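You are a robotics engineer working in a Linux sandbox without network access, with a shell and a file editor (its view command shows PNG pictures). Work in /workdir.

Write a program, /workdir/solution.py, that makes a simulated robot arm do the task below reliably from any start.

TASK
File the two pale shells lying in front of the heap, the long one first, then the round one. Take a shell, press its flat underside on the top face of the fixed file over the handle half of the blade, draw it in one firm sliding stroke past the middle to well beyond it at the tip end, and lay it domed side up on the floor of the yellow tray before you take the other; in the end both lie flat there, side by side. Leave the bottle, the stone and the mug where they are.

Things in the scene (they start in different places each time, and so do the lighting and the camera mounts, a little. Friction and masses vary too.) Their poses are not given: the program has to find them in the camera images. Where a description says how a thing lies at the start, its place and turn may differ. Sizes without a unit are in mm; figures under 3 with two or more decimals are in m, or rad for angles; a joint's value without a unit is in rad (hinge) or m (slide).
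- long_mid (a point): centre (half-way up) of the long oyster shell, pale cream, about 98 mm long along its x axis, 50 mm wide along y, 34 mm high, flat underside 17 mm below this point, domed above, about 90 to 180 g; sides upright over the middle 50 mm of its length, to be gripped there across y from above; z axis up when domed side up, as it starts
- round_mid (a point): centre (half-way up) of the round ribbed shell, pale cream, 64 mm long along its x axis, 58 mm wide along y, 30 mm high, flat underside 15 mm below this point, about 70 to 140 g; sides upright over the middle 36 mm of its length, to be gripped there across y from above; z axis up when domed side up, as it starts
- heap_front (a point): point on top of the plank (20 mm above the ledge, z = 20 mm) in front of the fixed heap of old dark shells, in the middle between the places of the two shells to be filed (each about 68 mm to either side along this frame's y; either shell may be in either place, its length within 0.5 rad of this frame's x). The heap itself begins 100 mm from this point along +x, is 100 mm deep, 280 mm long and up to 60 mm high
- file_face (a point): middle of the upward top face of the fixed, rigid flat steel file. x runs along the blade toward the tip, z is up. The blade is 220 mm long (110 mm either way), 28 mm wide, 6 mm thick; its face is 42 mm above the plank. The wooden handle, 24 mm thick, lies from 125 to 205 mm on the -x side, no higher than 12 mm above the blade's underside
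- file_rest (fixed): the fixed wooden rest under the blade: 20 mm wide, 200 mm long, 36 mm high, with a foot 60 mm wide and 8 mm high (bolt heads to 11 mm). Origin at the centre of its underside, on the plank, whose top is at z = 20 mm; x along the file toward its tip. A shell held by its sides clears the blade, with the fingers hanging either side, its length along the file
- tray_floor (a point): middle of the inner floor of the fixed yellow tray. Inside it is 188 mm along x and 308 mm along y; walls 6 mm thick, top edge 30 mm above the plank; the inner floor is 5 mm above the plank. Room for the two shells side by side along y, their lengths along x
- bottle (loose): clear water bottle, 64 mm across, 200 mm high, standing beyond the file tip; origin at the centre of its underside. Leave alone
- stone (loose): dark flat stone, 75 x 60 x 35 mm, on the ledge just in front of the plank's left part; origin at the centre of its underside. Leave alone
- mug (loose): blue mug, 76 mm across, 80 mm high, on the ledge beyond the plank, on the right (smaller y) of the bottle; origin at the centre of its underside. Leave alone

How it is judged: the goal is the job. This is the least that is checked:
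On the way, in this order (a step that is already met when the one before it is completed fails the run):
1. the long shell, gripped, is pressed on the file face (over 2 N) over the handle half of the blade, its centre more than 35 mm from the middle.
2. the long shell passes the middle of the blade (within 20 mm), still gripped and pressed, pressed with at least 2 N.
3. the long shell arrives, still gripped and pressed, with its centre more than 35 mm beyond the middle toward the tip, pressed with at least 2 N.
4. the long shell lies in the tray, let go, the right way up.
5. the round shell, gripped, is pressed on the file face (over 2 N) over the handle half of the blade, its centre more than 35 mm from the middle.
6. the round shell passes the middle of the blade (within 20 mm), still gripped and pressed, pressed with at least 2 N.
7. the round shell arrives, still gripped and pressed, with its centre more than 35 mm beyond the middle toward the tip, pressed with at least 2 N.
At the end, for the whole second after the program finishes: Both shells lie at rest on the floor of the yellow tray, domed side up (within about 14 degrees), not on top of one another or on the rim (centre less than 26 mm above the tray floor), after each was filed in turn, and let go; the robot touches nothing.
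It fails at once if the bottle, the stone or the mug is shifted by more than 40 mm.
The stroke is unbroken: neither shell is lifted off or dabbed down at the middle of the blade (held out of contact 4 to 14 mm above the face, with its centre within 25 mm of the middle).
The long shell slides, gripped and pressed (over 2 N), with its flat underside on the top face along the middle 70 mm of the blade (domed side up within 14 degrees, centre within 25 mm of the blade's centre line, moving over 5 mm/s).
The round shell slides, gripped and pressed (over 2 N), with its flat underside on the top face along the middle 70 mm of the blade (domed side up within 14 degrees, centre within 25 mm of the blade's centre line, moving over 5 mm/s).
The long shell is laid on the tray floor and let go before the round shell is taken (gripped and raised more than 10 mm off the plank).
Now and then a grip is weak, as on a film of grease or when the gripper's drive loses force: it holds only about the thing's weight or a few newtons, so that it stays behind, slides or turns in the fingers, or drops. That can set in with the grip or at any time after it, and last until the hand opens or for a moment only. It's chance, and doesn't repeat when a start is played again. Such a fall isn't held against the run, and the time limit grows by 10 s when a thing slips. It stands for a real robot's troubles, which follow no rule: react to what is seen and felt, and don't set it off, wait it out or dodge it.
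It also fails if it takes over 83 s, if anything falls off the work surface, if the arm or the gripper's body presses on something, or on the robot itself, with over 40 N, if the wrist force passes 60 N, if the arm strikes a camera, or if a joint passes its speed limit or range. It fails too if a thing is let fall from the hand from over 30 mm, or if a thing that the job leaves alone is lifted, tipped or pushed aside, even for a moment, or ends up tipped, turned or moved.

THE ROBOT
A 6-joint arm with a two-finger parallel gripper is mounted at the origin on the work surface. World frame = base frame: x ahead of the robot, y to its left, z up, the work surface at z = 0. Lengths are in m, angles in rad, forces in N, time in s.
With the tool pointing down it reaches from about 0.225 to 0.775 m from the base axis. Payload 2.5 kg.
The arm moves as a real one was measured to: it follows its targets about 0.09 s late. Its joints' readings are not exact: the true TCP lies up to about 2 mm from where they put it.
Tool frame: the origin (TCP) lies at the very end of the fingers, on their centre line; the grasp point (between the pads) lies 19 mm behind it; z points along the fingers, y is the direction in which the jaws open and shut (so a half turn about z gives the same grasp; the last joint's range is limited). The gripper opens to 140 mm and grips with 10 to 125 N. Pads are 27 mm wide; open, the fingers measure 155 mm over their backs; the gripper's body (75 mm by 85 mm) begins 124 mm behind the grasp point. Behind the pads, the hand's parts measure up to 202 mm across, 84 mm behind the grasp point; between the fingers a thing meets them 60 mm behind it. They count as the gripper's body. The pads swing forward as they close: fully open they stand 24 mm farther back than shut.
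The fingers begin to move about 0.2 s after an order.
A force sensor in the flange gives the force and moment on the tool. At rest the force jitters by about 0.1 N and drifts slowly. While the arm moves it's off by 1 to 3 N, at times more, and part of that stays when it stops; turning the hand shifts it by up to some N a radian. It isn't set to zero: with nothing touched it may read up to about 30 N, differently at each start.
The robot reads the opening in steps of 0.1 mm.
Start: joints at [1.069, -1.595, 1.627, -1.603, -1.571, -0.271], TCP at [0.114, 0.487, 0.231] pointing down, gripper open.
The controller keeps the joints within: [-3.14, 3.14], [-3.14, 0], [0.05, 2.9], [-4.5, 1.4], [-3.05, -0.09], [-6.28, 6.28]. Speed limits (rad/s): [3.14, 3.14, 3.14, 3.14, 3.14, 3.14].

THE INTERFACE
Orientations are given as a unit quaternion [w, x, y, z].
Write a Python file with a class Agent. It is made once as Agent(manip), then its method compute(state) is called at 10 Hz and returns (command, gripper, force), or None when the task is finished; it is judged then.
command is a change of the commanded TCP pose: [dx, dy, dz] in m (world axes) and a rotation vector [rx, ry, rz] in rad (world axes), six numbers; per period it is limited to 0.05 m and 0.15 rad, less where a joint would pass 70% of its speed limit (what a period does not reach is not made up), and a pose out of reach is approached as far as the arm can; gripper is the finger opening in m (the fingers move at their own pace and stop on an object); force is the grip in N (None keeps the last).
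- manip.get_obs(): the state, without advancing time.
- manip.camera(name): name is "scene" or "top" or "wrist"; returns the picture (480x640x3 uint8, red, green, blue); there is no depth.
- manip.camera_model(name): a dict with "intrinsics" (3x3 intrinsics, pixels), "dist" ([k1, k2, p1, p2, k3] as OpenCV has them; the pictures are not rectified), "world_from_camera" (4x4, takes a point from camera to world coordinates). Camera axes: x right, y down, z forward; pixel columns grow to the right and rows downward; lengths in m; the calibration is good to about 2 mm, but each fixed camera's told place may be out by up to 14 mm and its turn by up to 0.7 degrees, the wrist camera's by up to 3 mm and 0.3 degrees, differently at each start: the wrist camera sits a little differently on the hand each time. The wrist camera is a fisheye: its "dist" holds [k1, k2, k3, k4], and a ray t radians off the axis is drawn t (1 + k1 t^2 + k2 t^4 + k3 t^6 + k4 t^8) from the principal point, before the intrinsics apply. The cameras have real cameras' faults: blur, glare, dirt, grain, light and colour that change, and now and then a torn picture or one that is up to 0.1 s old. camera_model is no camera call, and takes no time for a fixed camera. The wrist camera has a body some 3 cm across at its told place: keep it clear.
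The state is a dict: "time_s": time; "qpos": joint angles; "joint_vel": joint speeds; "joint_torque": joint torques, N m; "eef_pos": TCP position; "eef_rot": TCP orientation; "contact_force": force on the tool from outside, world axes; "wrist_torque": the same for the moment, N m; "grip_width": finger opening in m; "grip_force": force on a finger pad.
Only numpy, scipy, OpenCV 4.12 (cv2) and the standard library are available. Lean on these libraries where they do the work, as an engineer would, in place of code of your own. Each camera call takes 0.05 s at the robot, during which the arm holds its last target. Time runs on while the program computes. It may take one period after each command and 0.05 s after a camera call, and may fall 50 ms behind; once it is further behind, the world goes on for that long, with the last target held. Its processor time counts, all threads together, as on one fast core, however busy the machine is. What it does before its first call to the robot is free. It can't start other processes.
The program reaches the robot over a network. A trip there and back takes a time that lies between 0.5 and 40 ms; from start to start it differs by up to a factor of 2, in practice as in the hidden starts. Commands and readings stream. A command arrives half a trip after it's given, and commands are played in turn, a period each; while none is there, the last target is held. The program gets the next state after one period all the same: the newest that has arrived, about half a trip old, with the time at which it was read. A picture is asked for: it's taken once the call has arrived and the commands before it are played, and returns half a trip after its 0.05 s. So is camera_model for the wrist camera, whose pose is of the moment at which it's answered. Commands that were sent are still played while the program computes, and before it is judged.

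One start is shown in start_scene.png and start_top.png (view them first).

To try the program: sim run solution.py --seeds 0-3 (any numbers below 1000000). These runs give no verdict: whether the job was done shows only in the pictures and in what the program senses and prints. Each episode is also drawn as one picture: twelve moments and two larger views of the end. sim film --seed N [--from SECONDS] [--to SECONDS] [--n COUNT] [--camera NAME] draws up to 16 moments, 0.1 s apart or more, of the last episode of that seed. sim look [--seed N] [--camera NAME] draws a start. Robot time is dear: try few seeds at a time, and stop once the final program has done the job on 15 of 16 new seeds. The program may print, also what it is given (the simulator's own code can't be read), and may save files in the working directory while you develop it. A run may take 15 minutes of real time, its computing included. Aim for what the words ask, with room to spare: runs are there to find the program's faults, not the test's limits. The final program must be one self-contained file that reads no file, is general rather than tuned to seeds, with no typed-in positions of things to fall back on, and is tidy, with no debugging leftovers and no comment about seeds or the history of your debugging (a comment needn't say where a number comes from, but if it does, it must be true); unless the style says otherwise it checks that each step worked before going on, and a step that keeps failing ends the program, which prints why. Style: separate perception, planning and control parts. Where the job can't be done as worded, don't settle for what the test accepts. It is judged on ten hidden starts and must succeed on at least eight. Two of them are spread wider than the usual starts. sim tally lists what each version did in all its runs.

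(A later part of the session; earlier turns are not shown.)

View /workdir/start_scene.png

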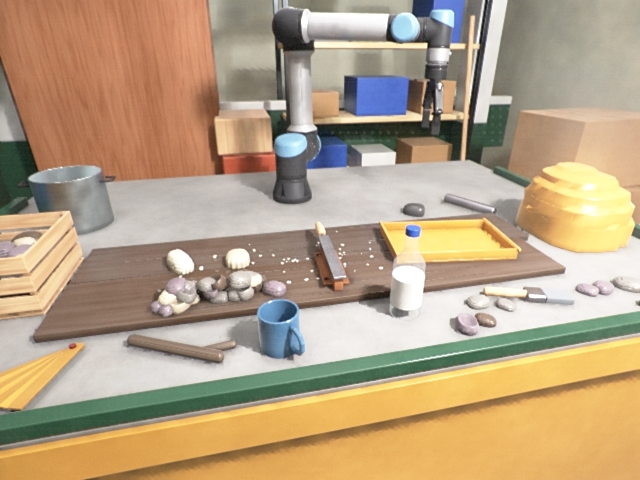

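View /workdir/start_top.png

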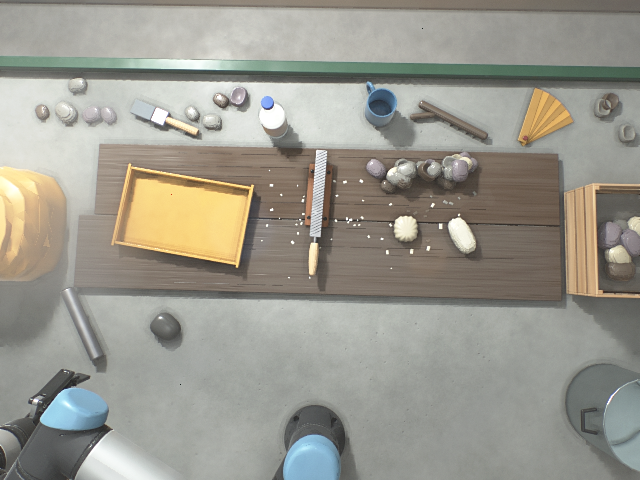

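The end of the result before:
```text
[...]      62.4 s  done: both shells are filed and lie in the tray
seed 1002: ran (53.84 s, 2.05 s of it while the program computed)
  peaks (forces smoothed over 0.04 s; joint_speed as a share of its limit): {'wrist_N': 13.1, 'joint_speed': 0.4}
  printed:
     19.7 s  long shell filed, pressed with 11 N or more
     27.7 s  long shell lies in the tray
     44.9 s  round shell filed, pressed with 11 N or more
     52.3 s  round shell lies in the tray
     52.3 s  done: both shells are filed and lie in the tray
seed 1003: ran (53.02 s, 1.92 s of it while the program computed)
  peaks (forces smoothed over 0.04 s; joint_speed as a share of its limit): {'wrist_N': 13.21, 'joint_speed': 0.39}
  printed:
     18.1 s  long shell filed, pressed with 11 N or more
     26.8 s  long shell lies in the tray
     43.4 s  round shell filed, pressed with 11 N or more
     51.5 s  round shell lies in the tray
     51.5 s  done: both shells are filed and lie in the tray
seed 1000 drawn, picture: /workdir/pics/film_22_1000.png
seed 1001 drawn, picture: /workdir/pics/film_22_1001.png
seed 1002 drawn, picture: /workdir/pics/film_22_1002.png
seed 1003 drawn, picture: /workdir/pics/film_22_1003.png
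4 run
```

```bash
cd /workdir; cat > ends.py <<'E'
import cv2,sys,numpy as np
im=[cv2.putText(cv2.resize(cv2.imread(f)[675:],None,fx=.8,fy=.8),f[-8:-4],(200,25),0,1,(0,0,255),2) for f in sys.argv[1:]]
cv2.imwrite('m.png',np.vstack([np.hstack(im[i:i+2]) for i in range(0,len(im),2)]))
E
python3 ends.py pics/film_22_100*.png; sim film --seed 1000 --from 13.4 --to 17.0 --n 12 --camera scene
```

View /workdir/m.png

```bash
cd /workdir; p=$(sim film --seed 1000 --from 37.4 --to 41.3 --n 12 --camera wrist | awk '{print $2}'); cp $p stroke.png
```

View /workdir/stroke.png

```text
picture: /workdir/pics/part_3_1000.png
```

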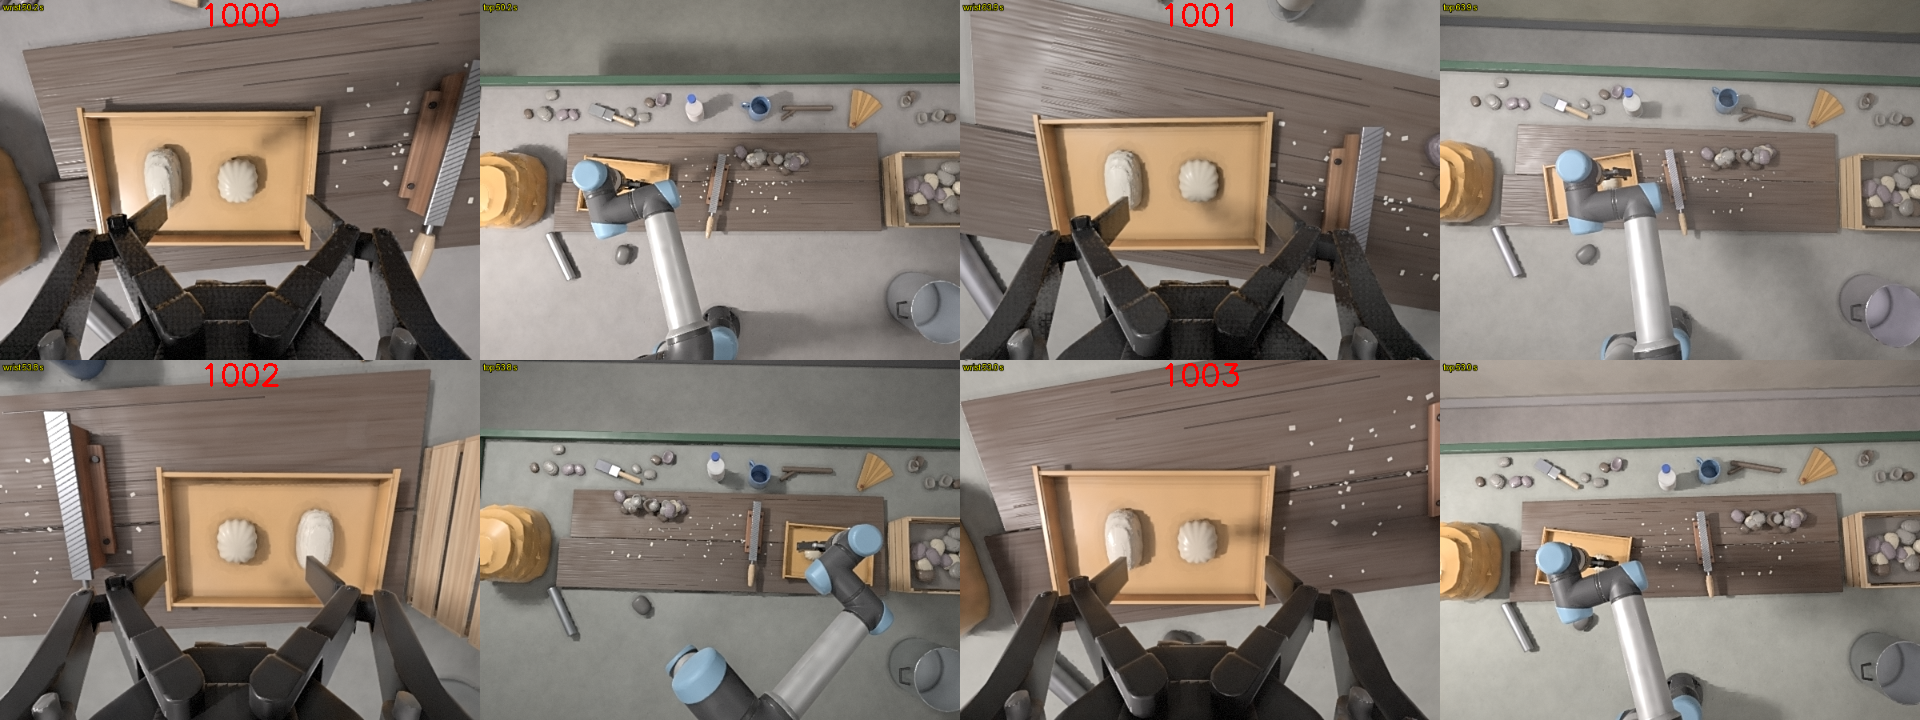

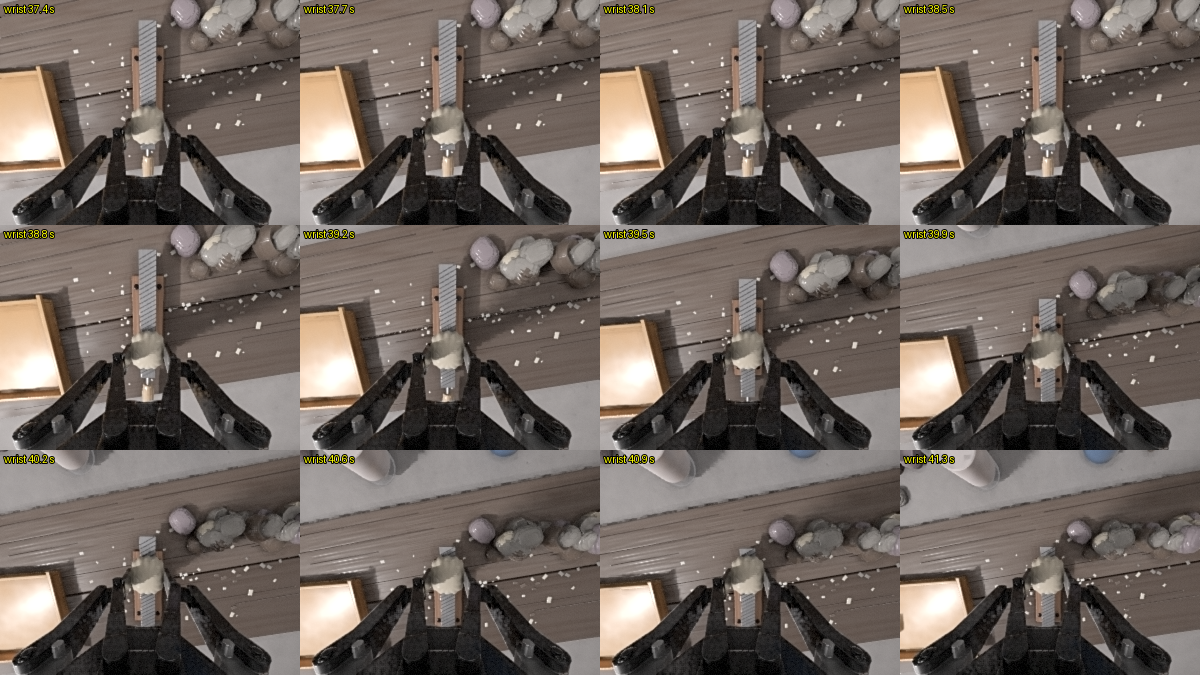

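```bash
cd /workdir; md5sum solution.py; sim run solution.py --seeds 1004-1009
```

```text
cfe01445b17a135cca34c55805d317f3  solution.py
seed 1004: ran (51.2 s, 1.93 s of it while the program computed)
  peaks (forces smoothed over 0.04 s; joint_speed as a share of its limit): {'wrist_N': 12.5, 'joint_speed': 0.33}
  printed:
     19.2 s  long shell filed, pressed with 11 N or more
     27.0 s  long shell lies in the tray
     42.4 s  round shell filed, pressed with 12 N or more
     49.6 s  round shell lies in the tray
     49.6 s  done: both shells are filed and lie in the tray
seed 1005: ran (65.71 s, 2.04 s of it while the program computed)
  peaks (forces smoothed over 0.04 s; joint_speed as a share of its limit): {'wrist_N': 17.21, 'joint_speed': 0.37}
  printed:
     16.9 s  long shell filed, pressed with 12 N or more
     25.6 s  long shell lies in the tray
     34.0 s  round shell: it slipped out of the fingers
     46.4 s  round shell: it gave way when pressed on the file
     56.0 s  round shell filed, pressed with 12 N or more
     64.1 s  round shell lies in the tray
     64.1 s  done: both shells are filed and lie in the tray
seed 1006: ran (53.98 s, 3.78 s of it while the program computed)
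  peaks (forces smoothed over 0.04 s; joint_speed as a share of its limit): {'wrist_N': 12.95, 'joint_speed': 0.36}
  printed:
     20.0 s  long shell filed, pressed with 11 N or more
     28.1 s  long shell lies in the tray
     44.9 s  round shell filed, pressed with 12 N or more
     52.5 s  round shell lies in the tray
     52.5 s  done: both shells are filed and lie in the tray
seed 1007: ran (54.27 s, 1.96 s of it while the program computed)
  peaks (forces smoothed over 0.04 s; joint_speed as a share of its limit): {'wrist_N': 13.2, 'joint_speed': 0.31}
  printed:
     21.1 s  long shell filed, pressed with 11 N or more
     29.0 s  long shell lies in the tray
     45.5 s  round shell filed, pressed with 10 N or more
     52.8 s  round shell lies in the tray
     52.8 s  done: both shells are filed and lie in the tray
seed 1008: ran (70.16 s, 1.47 s of it while the program computed)
  peaks (forces smoothed over 0.04 s; joint_speed as a share of its limit): {'wrist_N': 17.69, 'joint_speed': 0.4}
  printed:
     18.5 s  long shell filed, pressed with 10 N or more
     26.9 s  long shell lies in the tray
     40.1 s  round shell: it gave way when pressed on the file
     49.3 s  round shell: it slipped during the stroke
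     60.9 s  round shell filed, pressed with 11 N or more
     68.7 s  round shell lies in the tray
     68.7 s  done: both shells are filed and lie in the tray
seed 1009: ran (50.55 s, 1.15 s of it while the program computed)
  peaks (forces smoothed over 0.04 s; joint_speed as a share of its limit): {'wrist_N': 15.09, 'joint_speed': 0.37}
  printed:
     16.6 s  long shell filed, pressed with 12 N or more
     24.9 s  long shell lies in the tray
     41.4 s  round shell filed, pressed with 12 N or more
     49.1 s  round shell lies in the tray
     49.1 s  done: both shells are filed and lie in the tray
seed 1004 drawn, picture: /workdir/pics/film_28_1004.png
seed 1005 drawn, picture: /workdir/pics/film_28_1005.png
seed 1006 drawn, picture: /workdir/pics/film_28_1006.png
seed 1007 drawn, picture: /workdir/pics/film_28_1007.png
seed 1008 drawn, picture: /workdir/pics/film_28_1008.png
seed 1009 drawn, picture: /workdir/pics/film_28_1009.png
6 run
```

```bash
cd /workdir; python3 ends.py pics/film_28_100*.png; p=$(sim film --seed 1008 --from 47.5 --to 61 --n 16 --camera wrist | awk '{print $2}'); cp $p stroke.png
```

View /workdir/m.png

View /workdir/stroke.png

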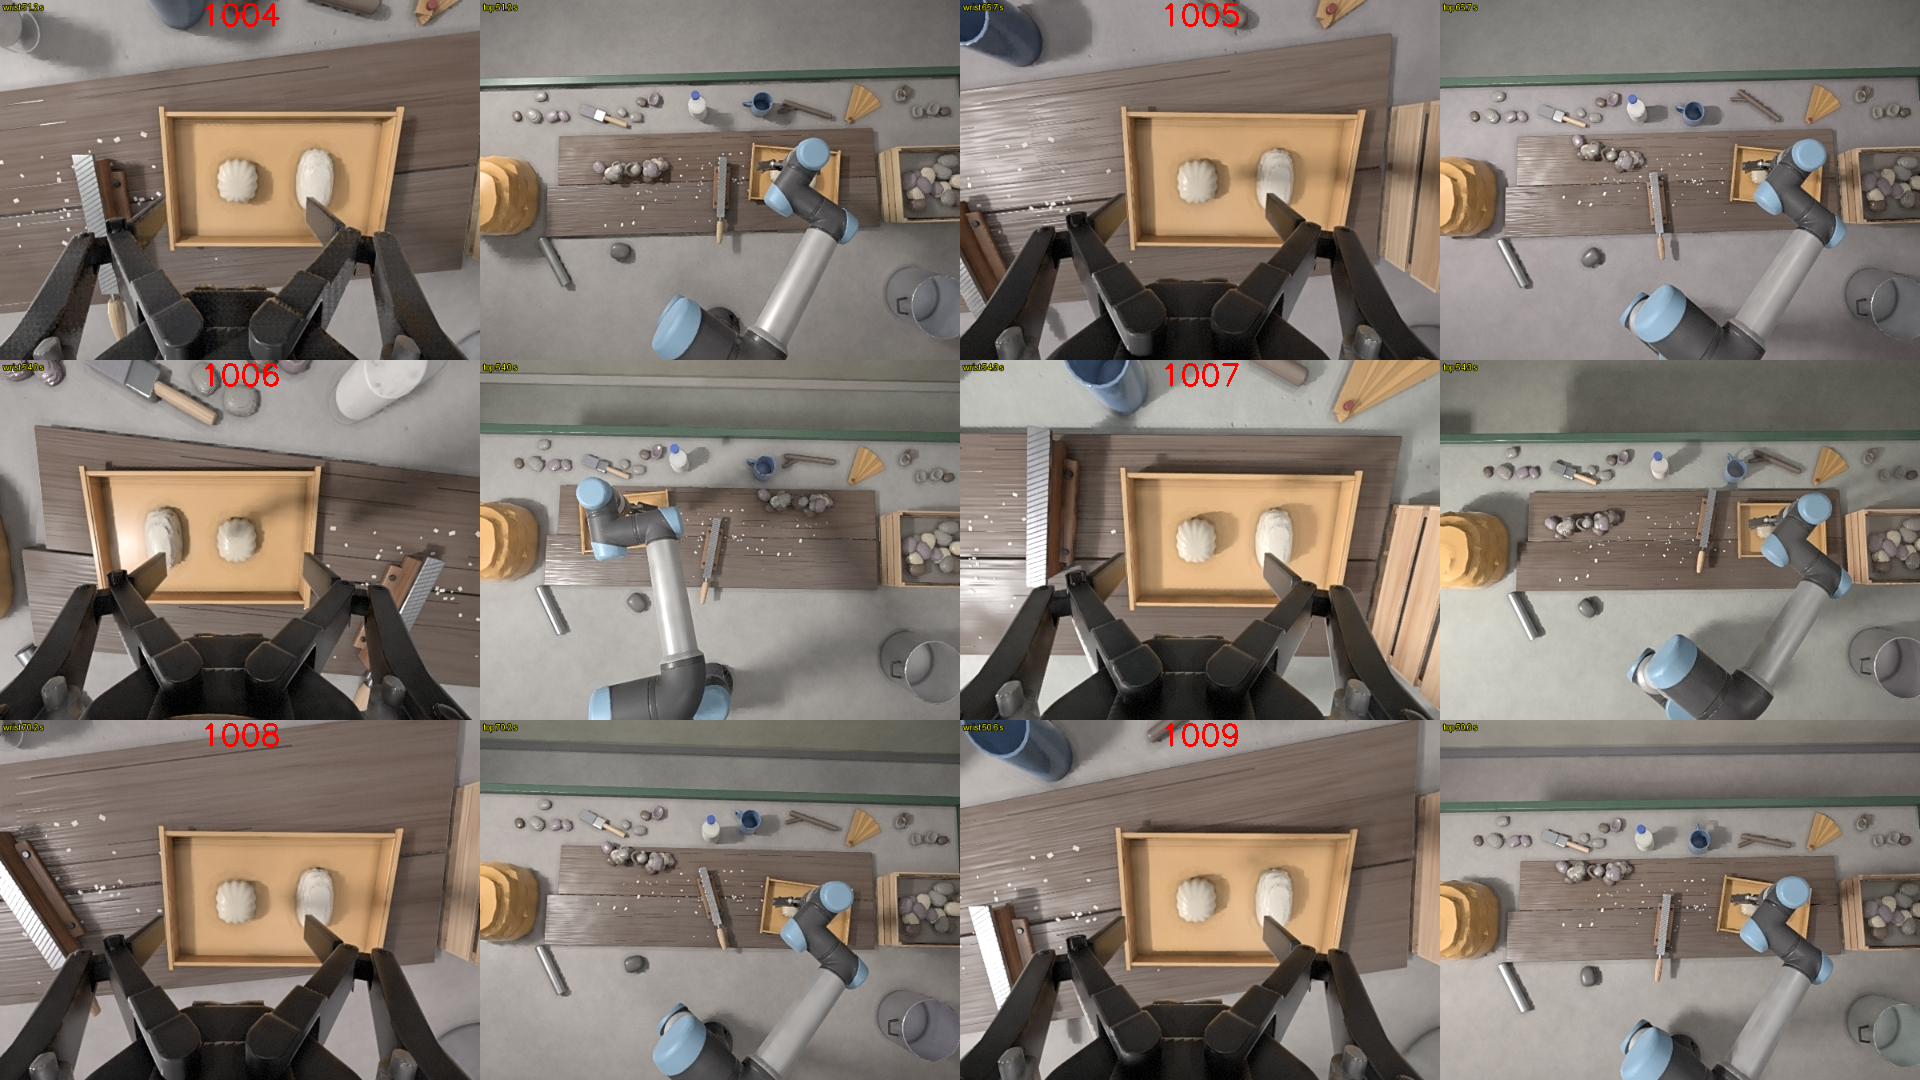

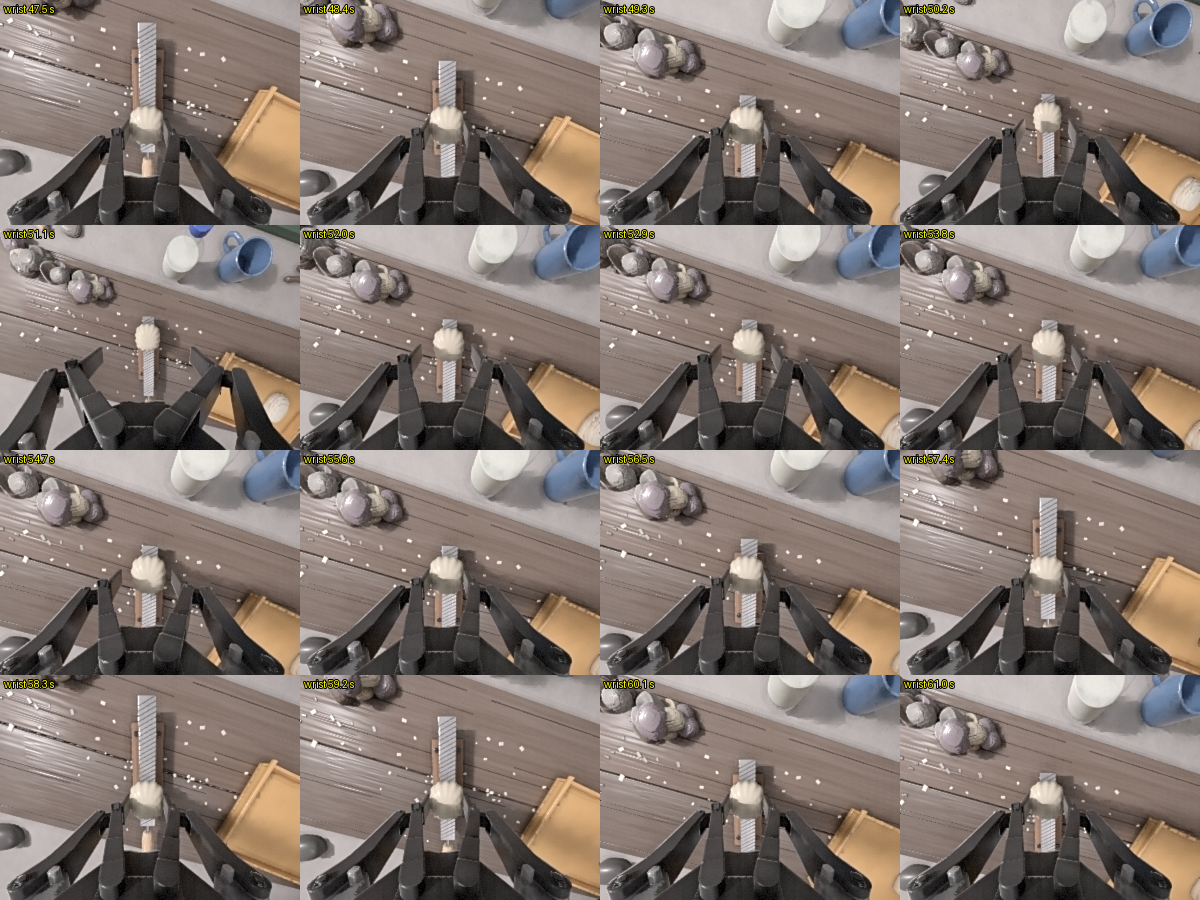

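```bash
cd /workdir; sim run solution.py --seeds 1010-1015; python3 ends.py $(ls pics/film_*_101[0-5].png)
```

View /workdir/m.png

```text
seed 1010: ran (50.67 s, 1.59 s of it while the program computed)
  peaks (forces smoothed over 0.04 s; joint_speed as a share of its limit): {'wrist_N': 28.2, 'joint_speed': 0.41}
  printed:
     17.4 s  long shell filed, pressed with 11 N or more
     25.4 s  long shell lies in the tray
     41.5 s  round shell filed, pressed with 11 N or more
     49.1 s  round shell lies in the tray
     49.1 s  done: both shells are filed and lie in the tray
seed 1011: ran (50.46 s, 1.68 s of it while the program computed)
  peaks (forces smoothed over 0.04 s; joint_speed as a share of its limit): {'wrist_N': 13.44, 'joint_speed': 0.3}
  printed:
     18.4 s  long shell filed, pressed with 11 N or more
     26.5 s  long shell lies in the tray
     41.5 s  round shell filed, pressed with 11 N or more
     49.0 s  round shell lies in the tray
     49.0 s  done: both shells are filed and lie in the tray
seed 1012: ran (54.56 s, 1.87 s of it while the program computed)
  peaks (forces smoothed over 0.04 s; joint_speed as a share of its limit): {'wrist_N': 13.32, 'joint_speed': 0.43}
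  printed:
     19.3 s  long shell filed, pressed with 11 N or more
     28.4 s  long shell lies in the tray
     44.5 s  round shell filed, pressed with 11 N or more
     53.0 s  round shell lies in the tray
     53.0 s  done: both shells are filed and lie in the tray
seed 1013: ran (49.03 s, 1.73 s of it while the program computed)
  peaks (forces smoothed over 0.04 s; joint_speed as a share of its limit): {'wrist_N': 13.92, 'joint_speed': 0.33}
  printed:
     18.1 s  long shell filed, pressed with 11 N or more
     26.1 s  long shell lies in the tray
     40.1 s  round shell filed, pressed with 11 N or more
     47.5 s  round shell lies in the tray
     47.5 s  done: both shells are filed and lie in the tray
seed 1014: ran (60.43 s, 1.05 s of it while the program computed)
  peaks (forces smoothed over 0.04 s; joint_speed as a share of its limit): {'wrist_N': 14.67, 'joint_speed': 0.37}
  printed:
     15.8 s  long shell: it gave way when pressed on the file
     25.5 s  long shell filed, pressed with 11 N or more
     34.3 s  long shell lies in the tray
     50.8 s  round shell filed, pressed with 11 N or more
     59.0 s  round shell lies in the tray
     59.0 s  done: both shells are filed and lie in the tray
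seed 1015: ran (50.64 s, 1.27 s of it while the program computed)
  peaks (forces smoothed over 0.04 s; joint_speed as a share of its limit): {'wrist_N': 13.32, 'joint_speed': 0.32}
  printed:
     18.9 s  long shell filed, pressed with 11 N or more
     26.5 s  long shell lies in the tray
     42.0 s  round shell filed, pressed with 11 N or more
     49.1 s  round shell lies in the tray
     49.1 s  done: both shells are filed and lie in the tray
seed 1010 drawn, picture: /workdir/pics/film_34_1010.png
seed 1011 drawn, picture: /workdir/pics/film_34_1011.png
seed 1012 drawn, picture: /workdir/pics/film_34_1012.png
seed 1013 drawn, picture: /workdir/pics/film_34_1013.png
seed 1014 drawn, picture: /workdir/pics/film_34_1014.png
seed 1015 drawn, picture: /workdir/pics/film_34_1015.png
6 run
```

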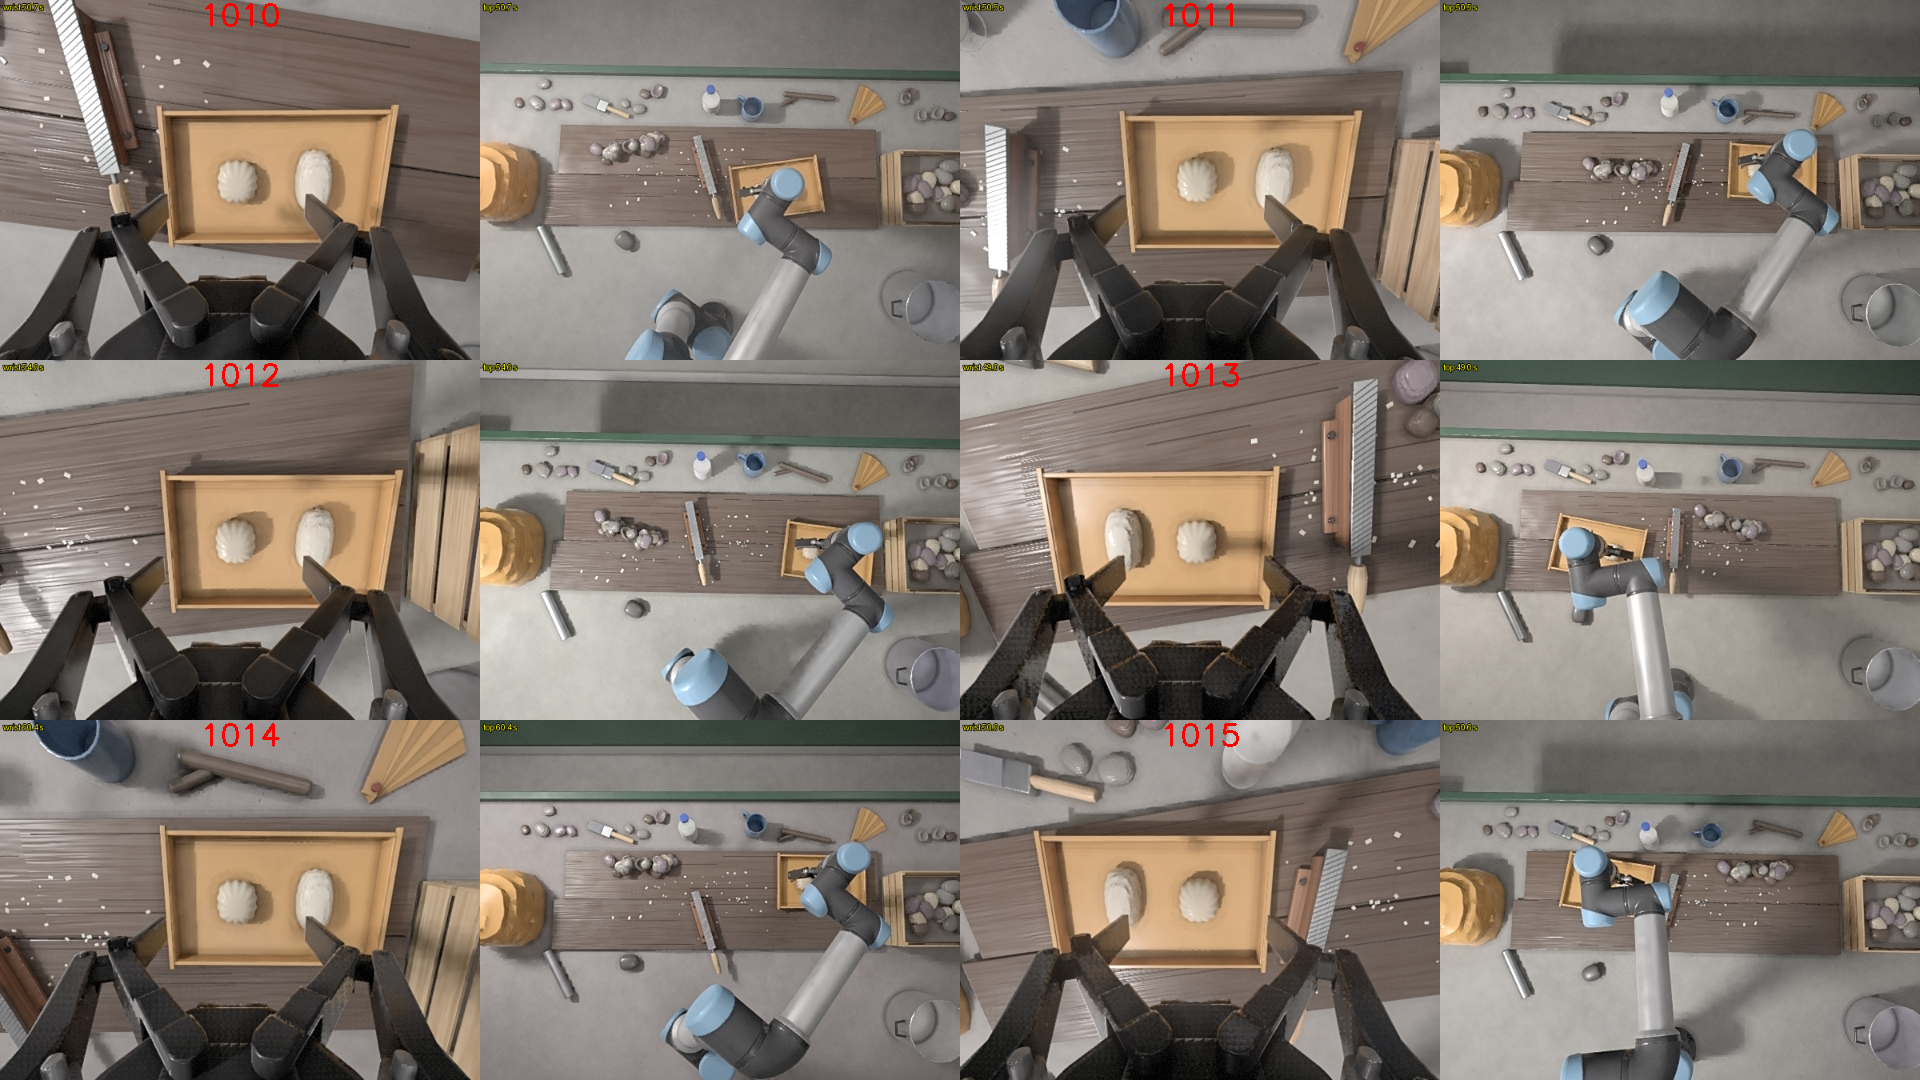

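```bash
cd /workdir; p=$(sim film --seed 1010 --from 7 --to 49 --n 16 --camera wrist | awk '{print $2}'); cp $p stroke.png; md5sum solution.py; sim tally; grep -nE "seed|pickle|open\(|debug" solution.py; rm -rf dev.py inj?.py mkdev.py per.py probe*.py c.py t.py t?.py show.py ends.py tops m?.png __pycache__; ls
```

View /workdir/stroke.png

```text
cfe01445b17a135cca34c55805d317f3  solution.py
version 1, probe.py: 1 runs, on seeds 0; peak wrist force 0 N, highest fall 0 mm, largest shift of a thing to be left alone 0 mm
version 2, probe2.py: 1 runs, on seeds 0; peak wrist force 21 N, highest fall 0 mm, largest shift of a thing to be left alone 0 mm
version 3, dev.py: 3 runs, on seeds 9-11; peak wrist force 15 N, highest fall 8 mm, largest shift of a thing to be left alone 0 mm
version 4, dev.py: 2 runs, on seeds 12-13; peak wrist force 44 N, highest fall 44 mm, largest shift of a thing to be left alone 0 mm
version 5, dev.py: 2 runs, on seeds 12-13; peak wrist force 14 N, highest fall 52 mm, largest shift of a thing to be left alone 0 mm
version 6, dev.py: 2 runs, on seeds 12-13; peak wrist force 64 N, highest fall 44 mm, largest shift of a thing to be left alone 0 mm
version 7, dev.py: 3 runs, on seeds 14-16; peak wrist force 30 N, highest fall 37 mm, largest shift of a thing to be left alone 0 mm
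version 8, dev.py: 3 runs, on seeds 20-22; peak wrist force 19 N, highest fall 45 mm, largest shift of a thing to be left alone 0 mm
version 9, dev.py: 1 runs, on seeds 21; peak wrist force 16 N, highest fall 0 mm, largest shift of a thing to be left alone 0 mm
version 10, solution.py as it stands: 16 runs, on seeds 1000-1015; peak wrist force 28 N, highest fall 0 mm, largest shift of a thing to be left alone 0 mm
d
m.png
pics
solution.py
start_scene.png
start_top.png
stroke.png
```

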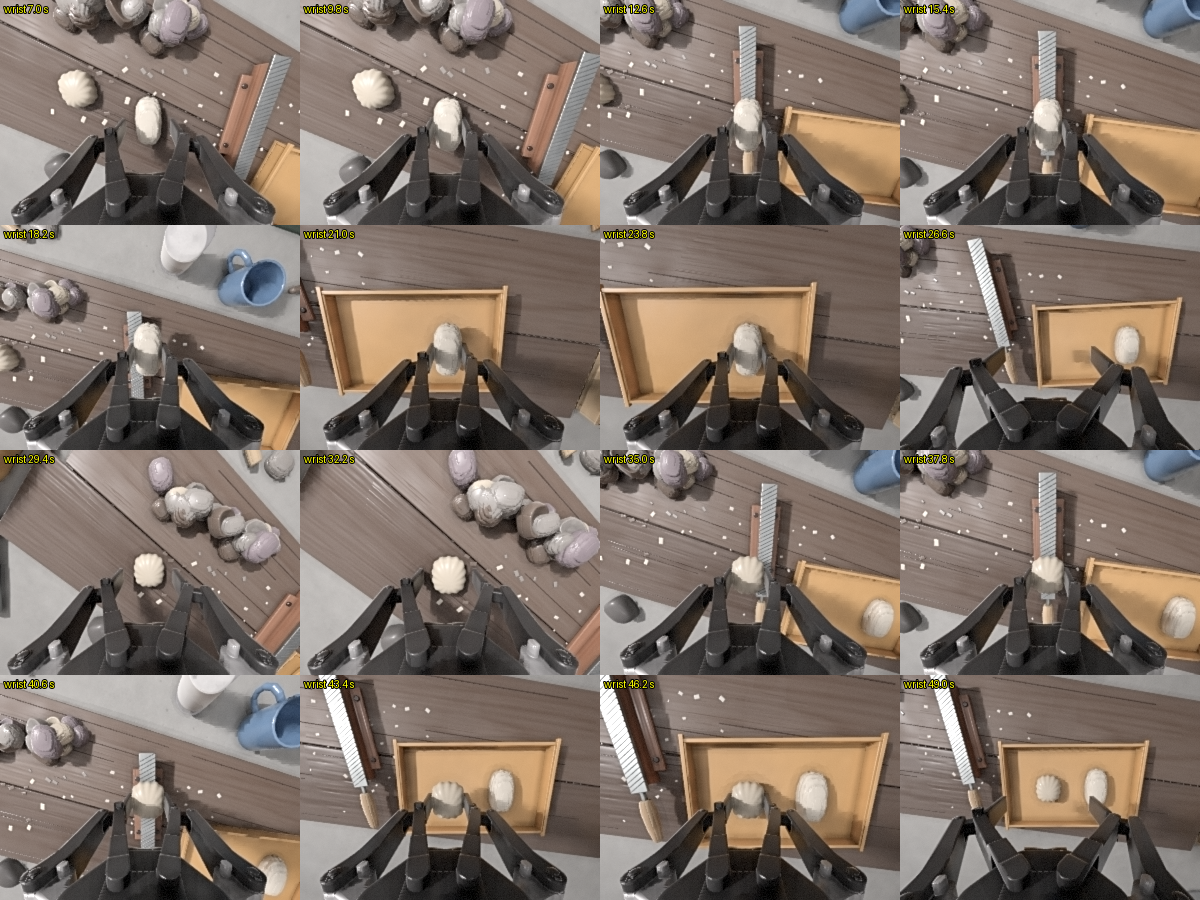

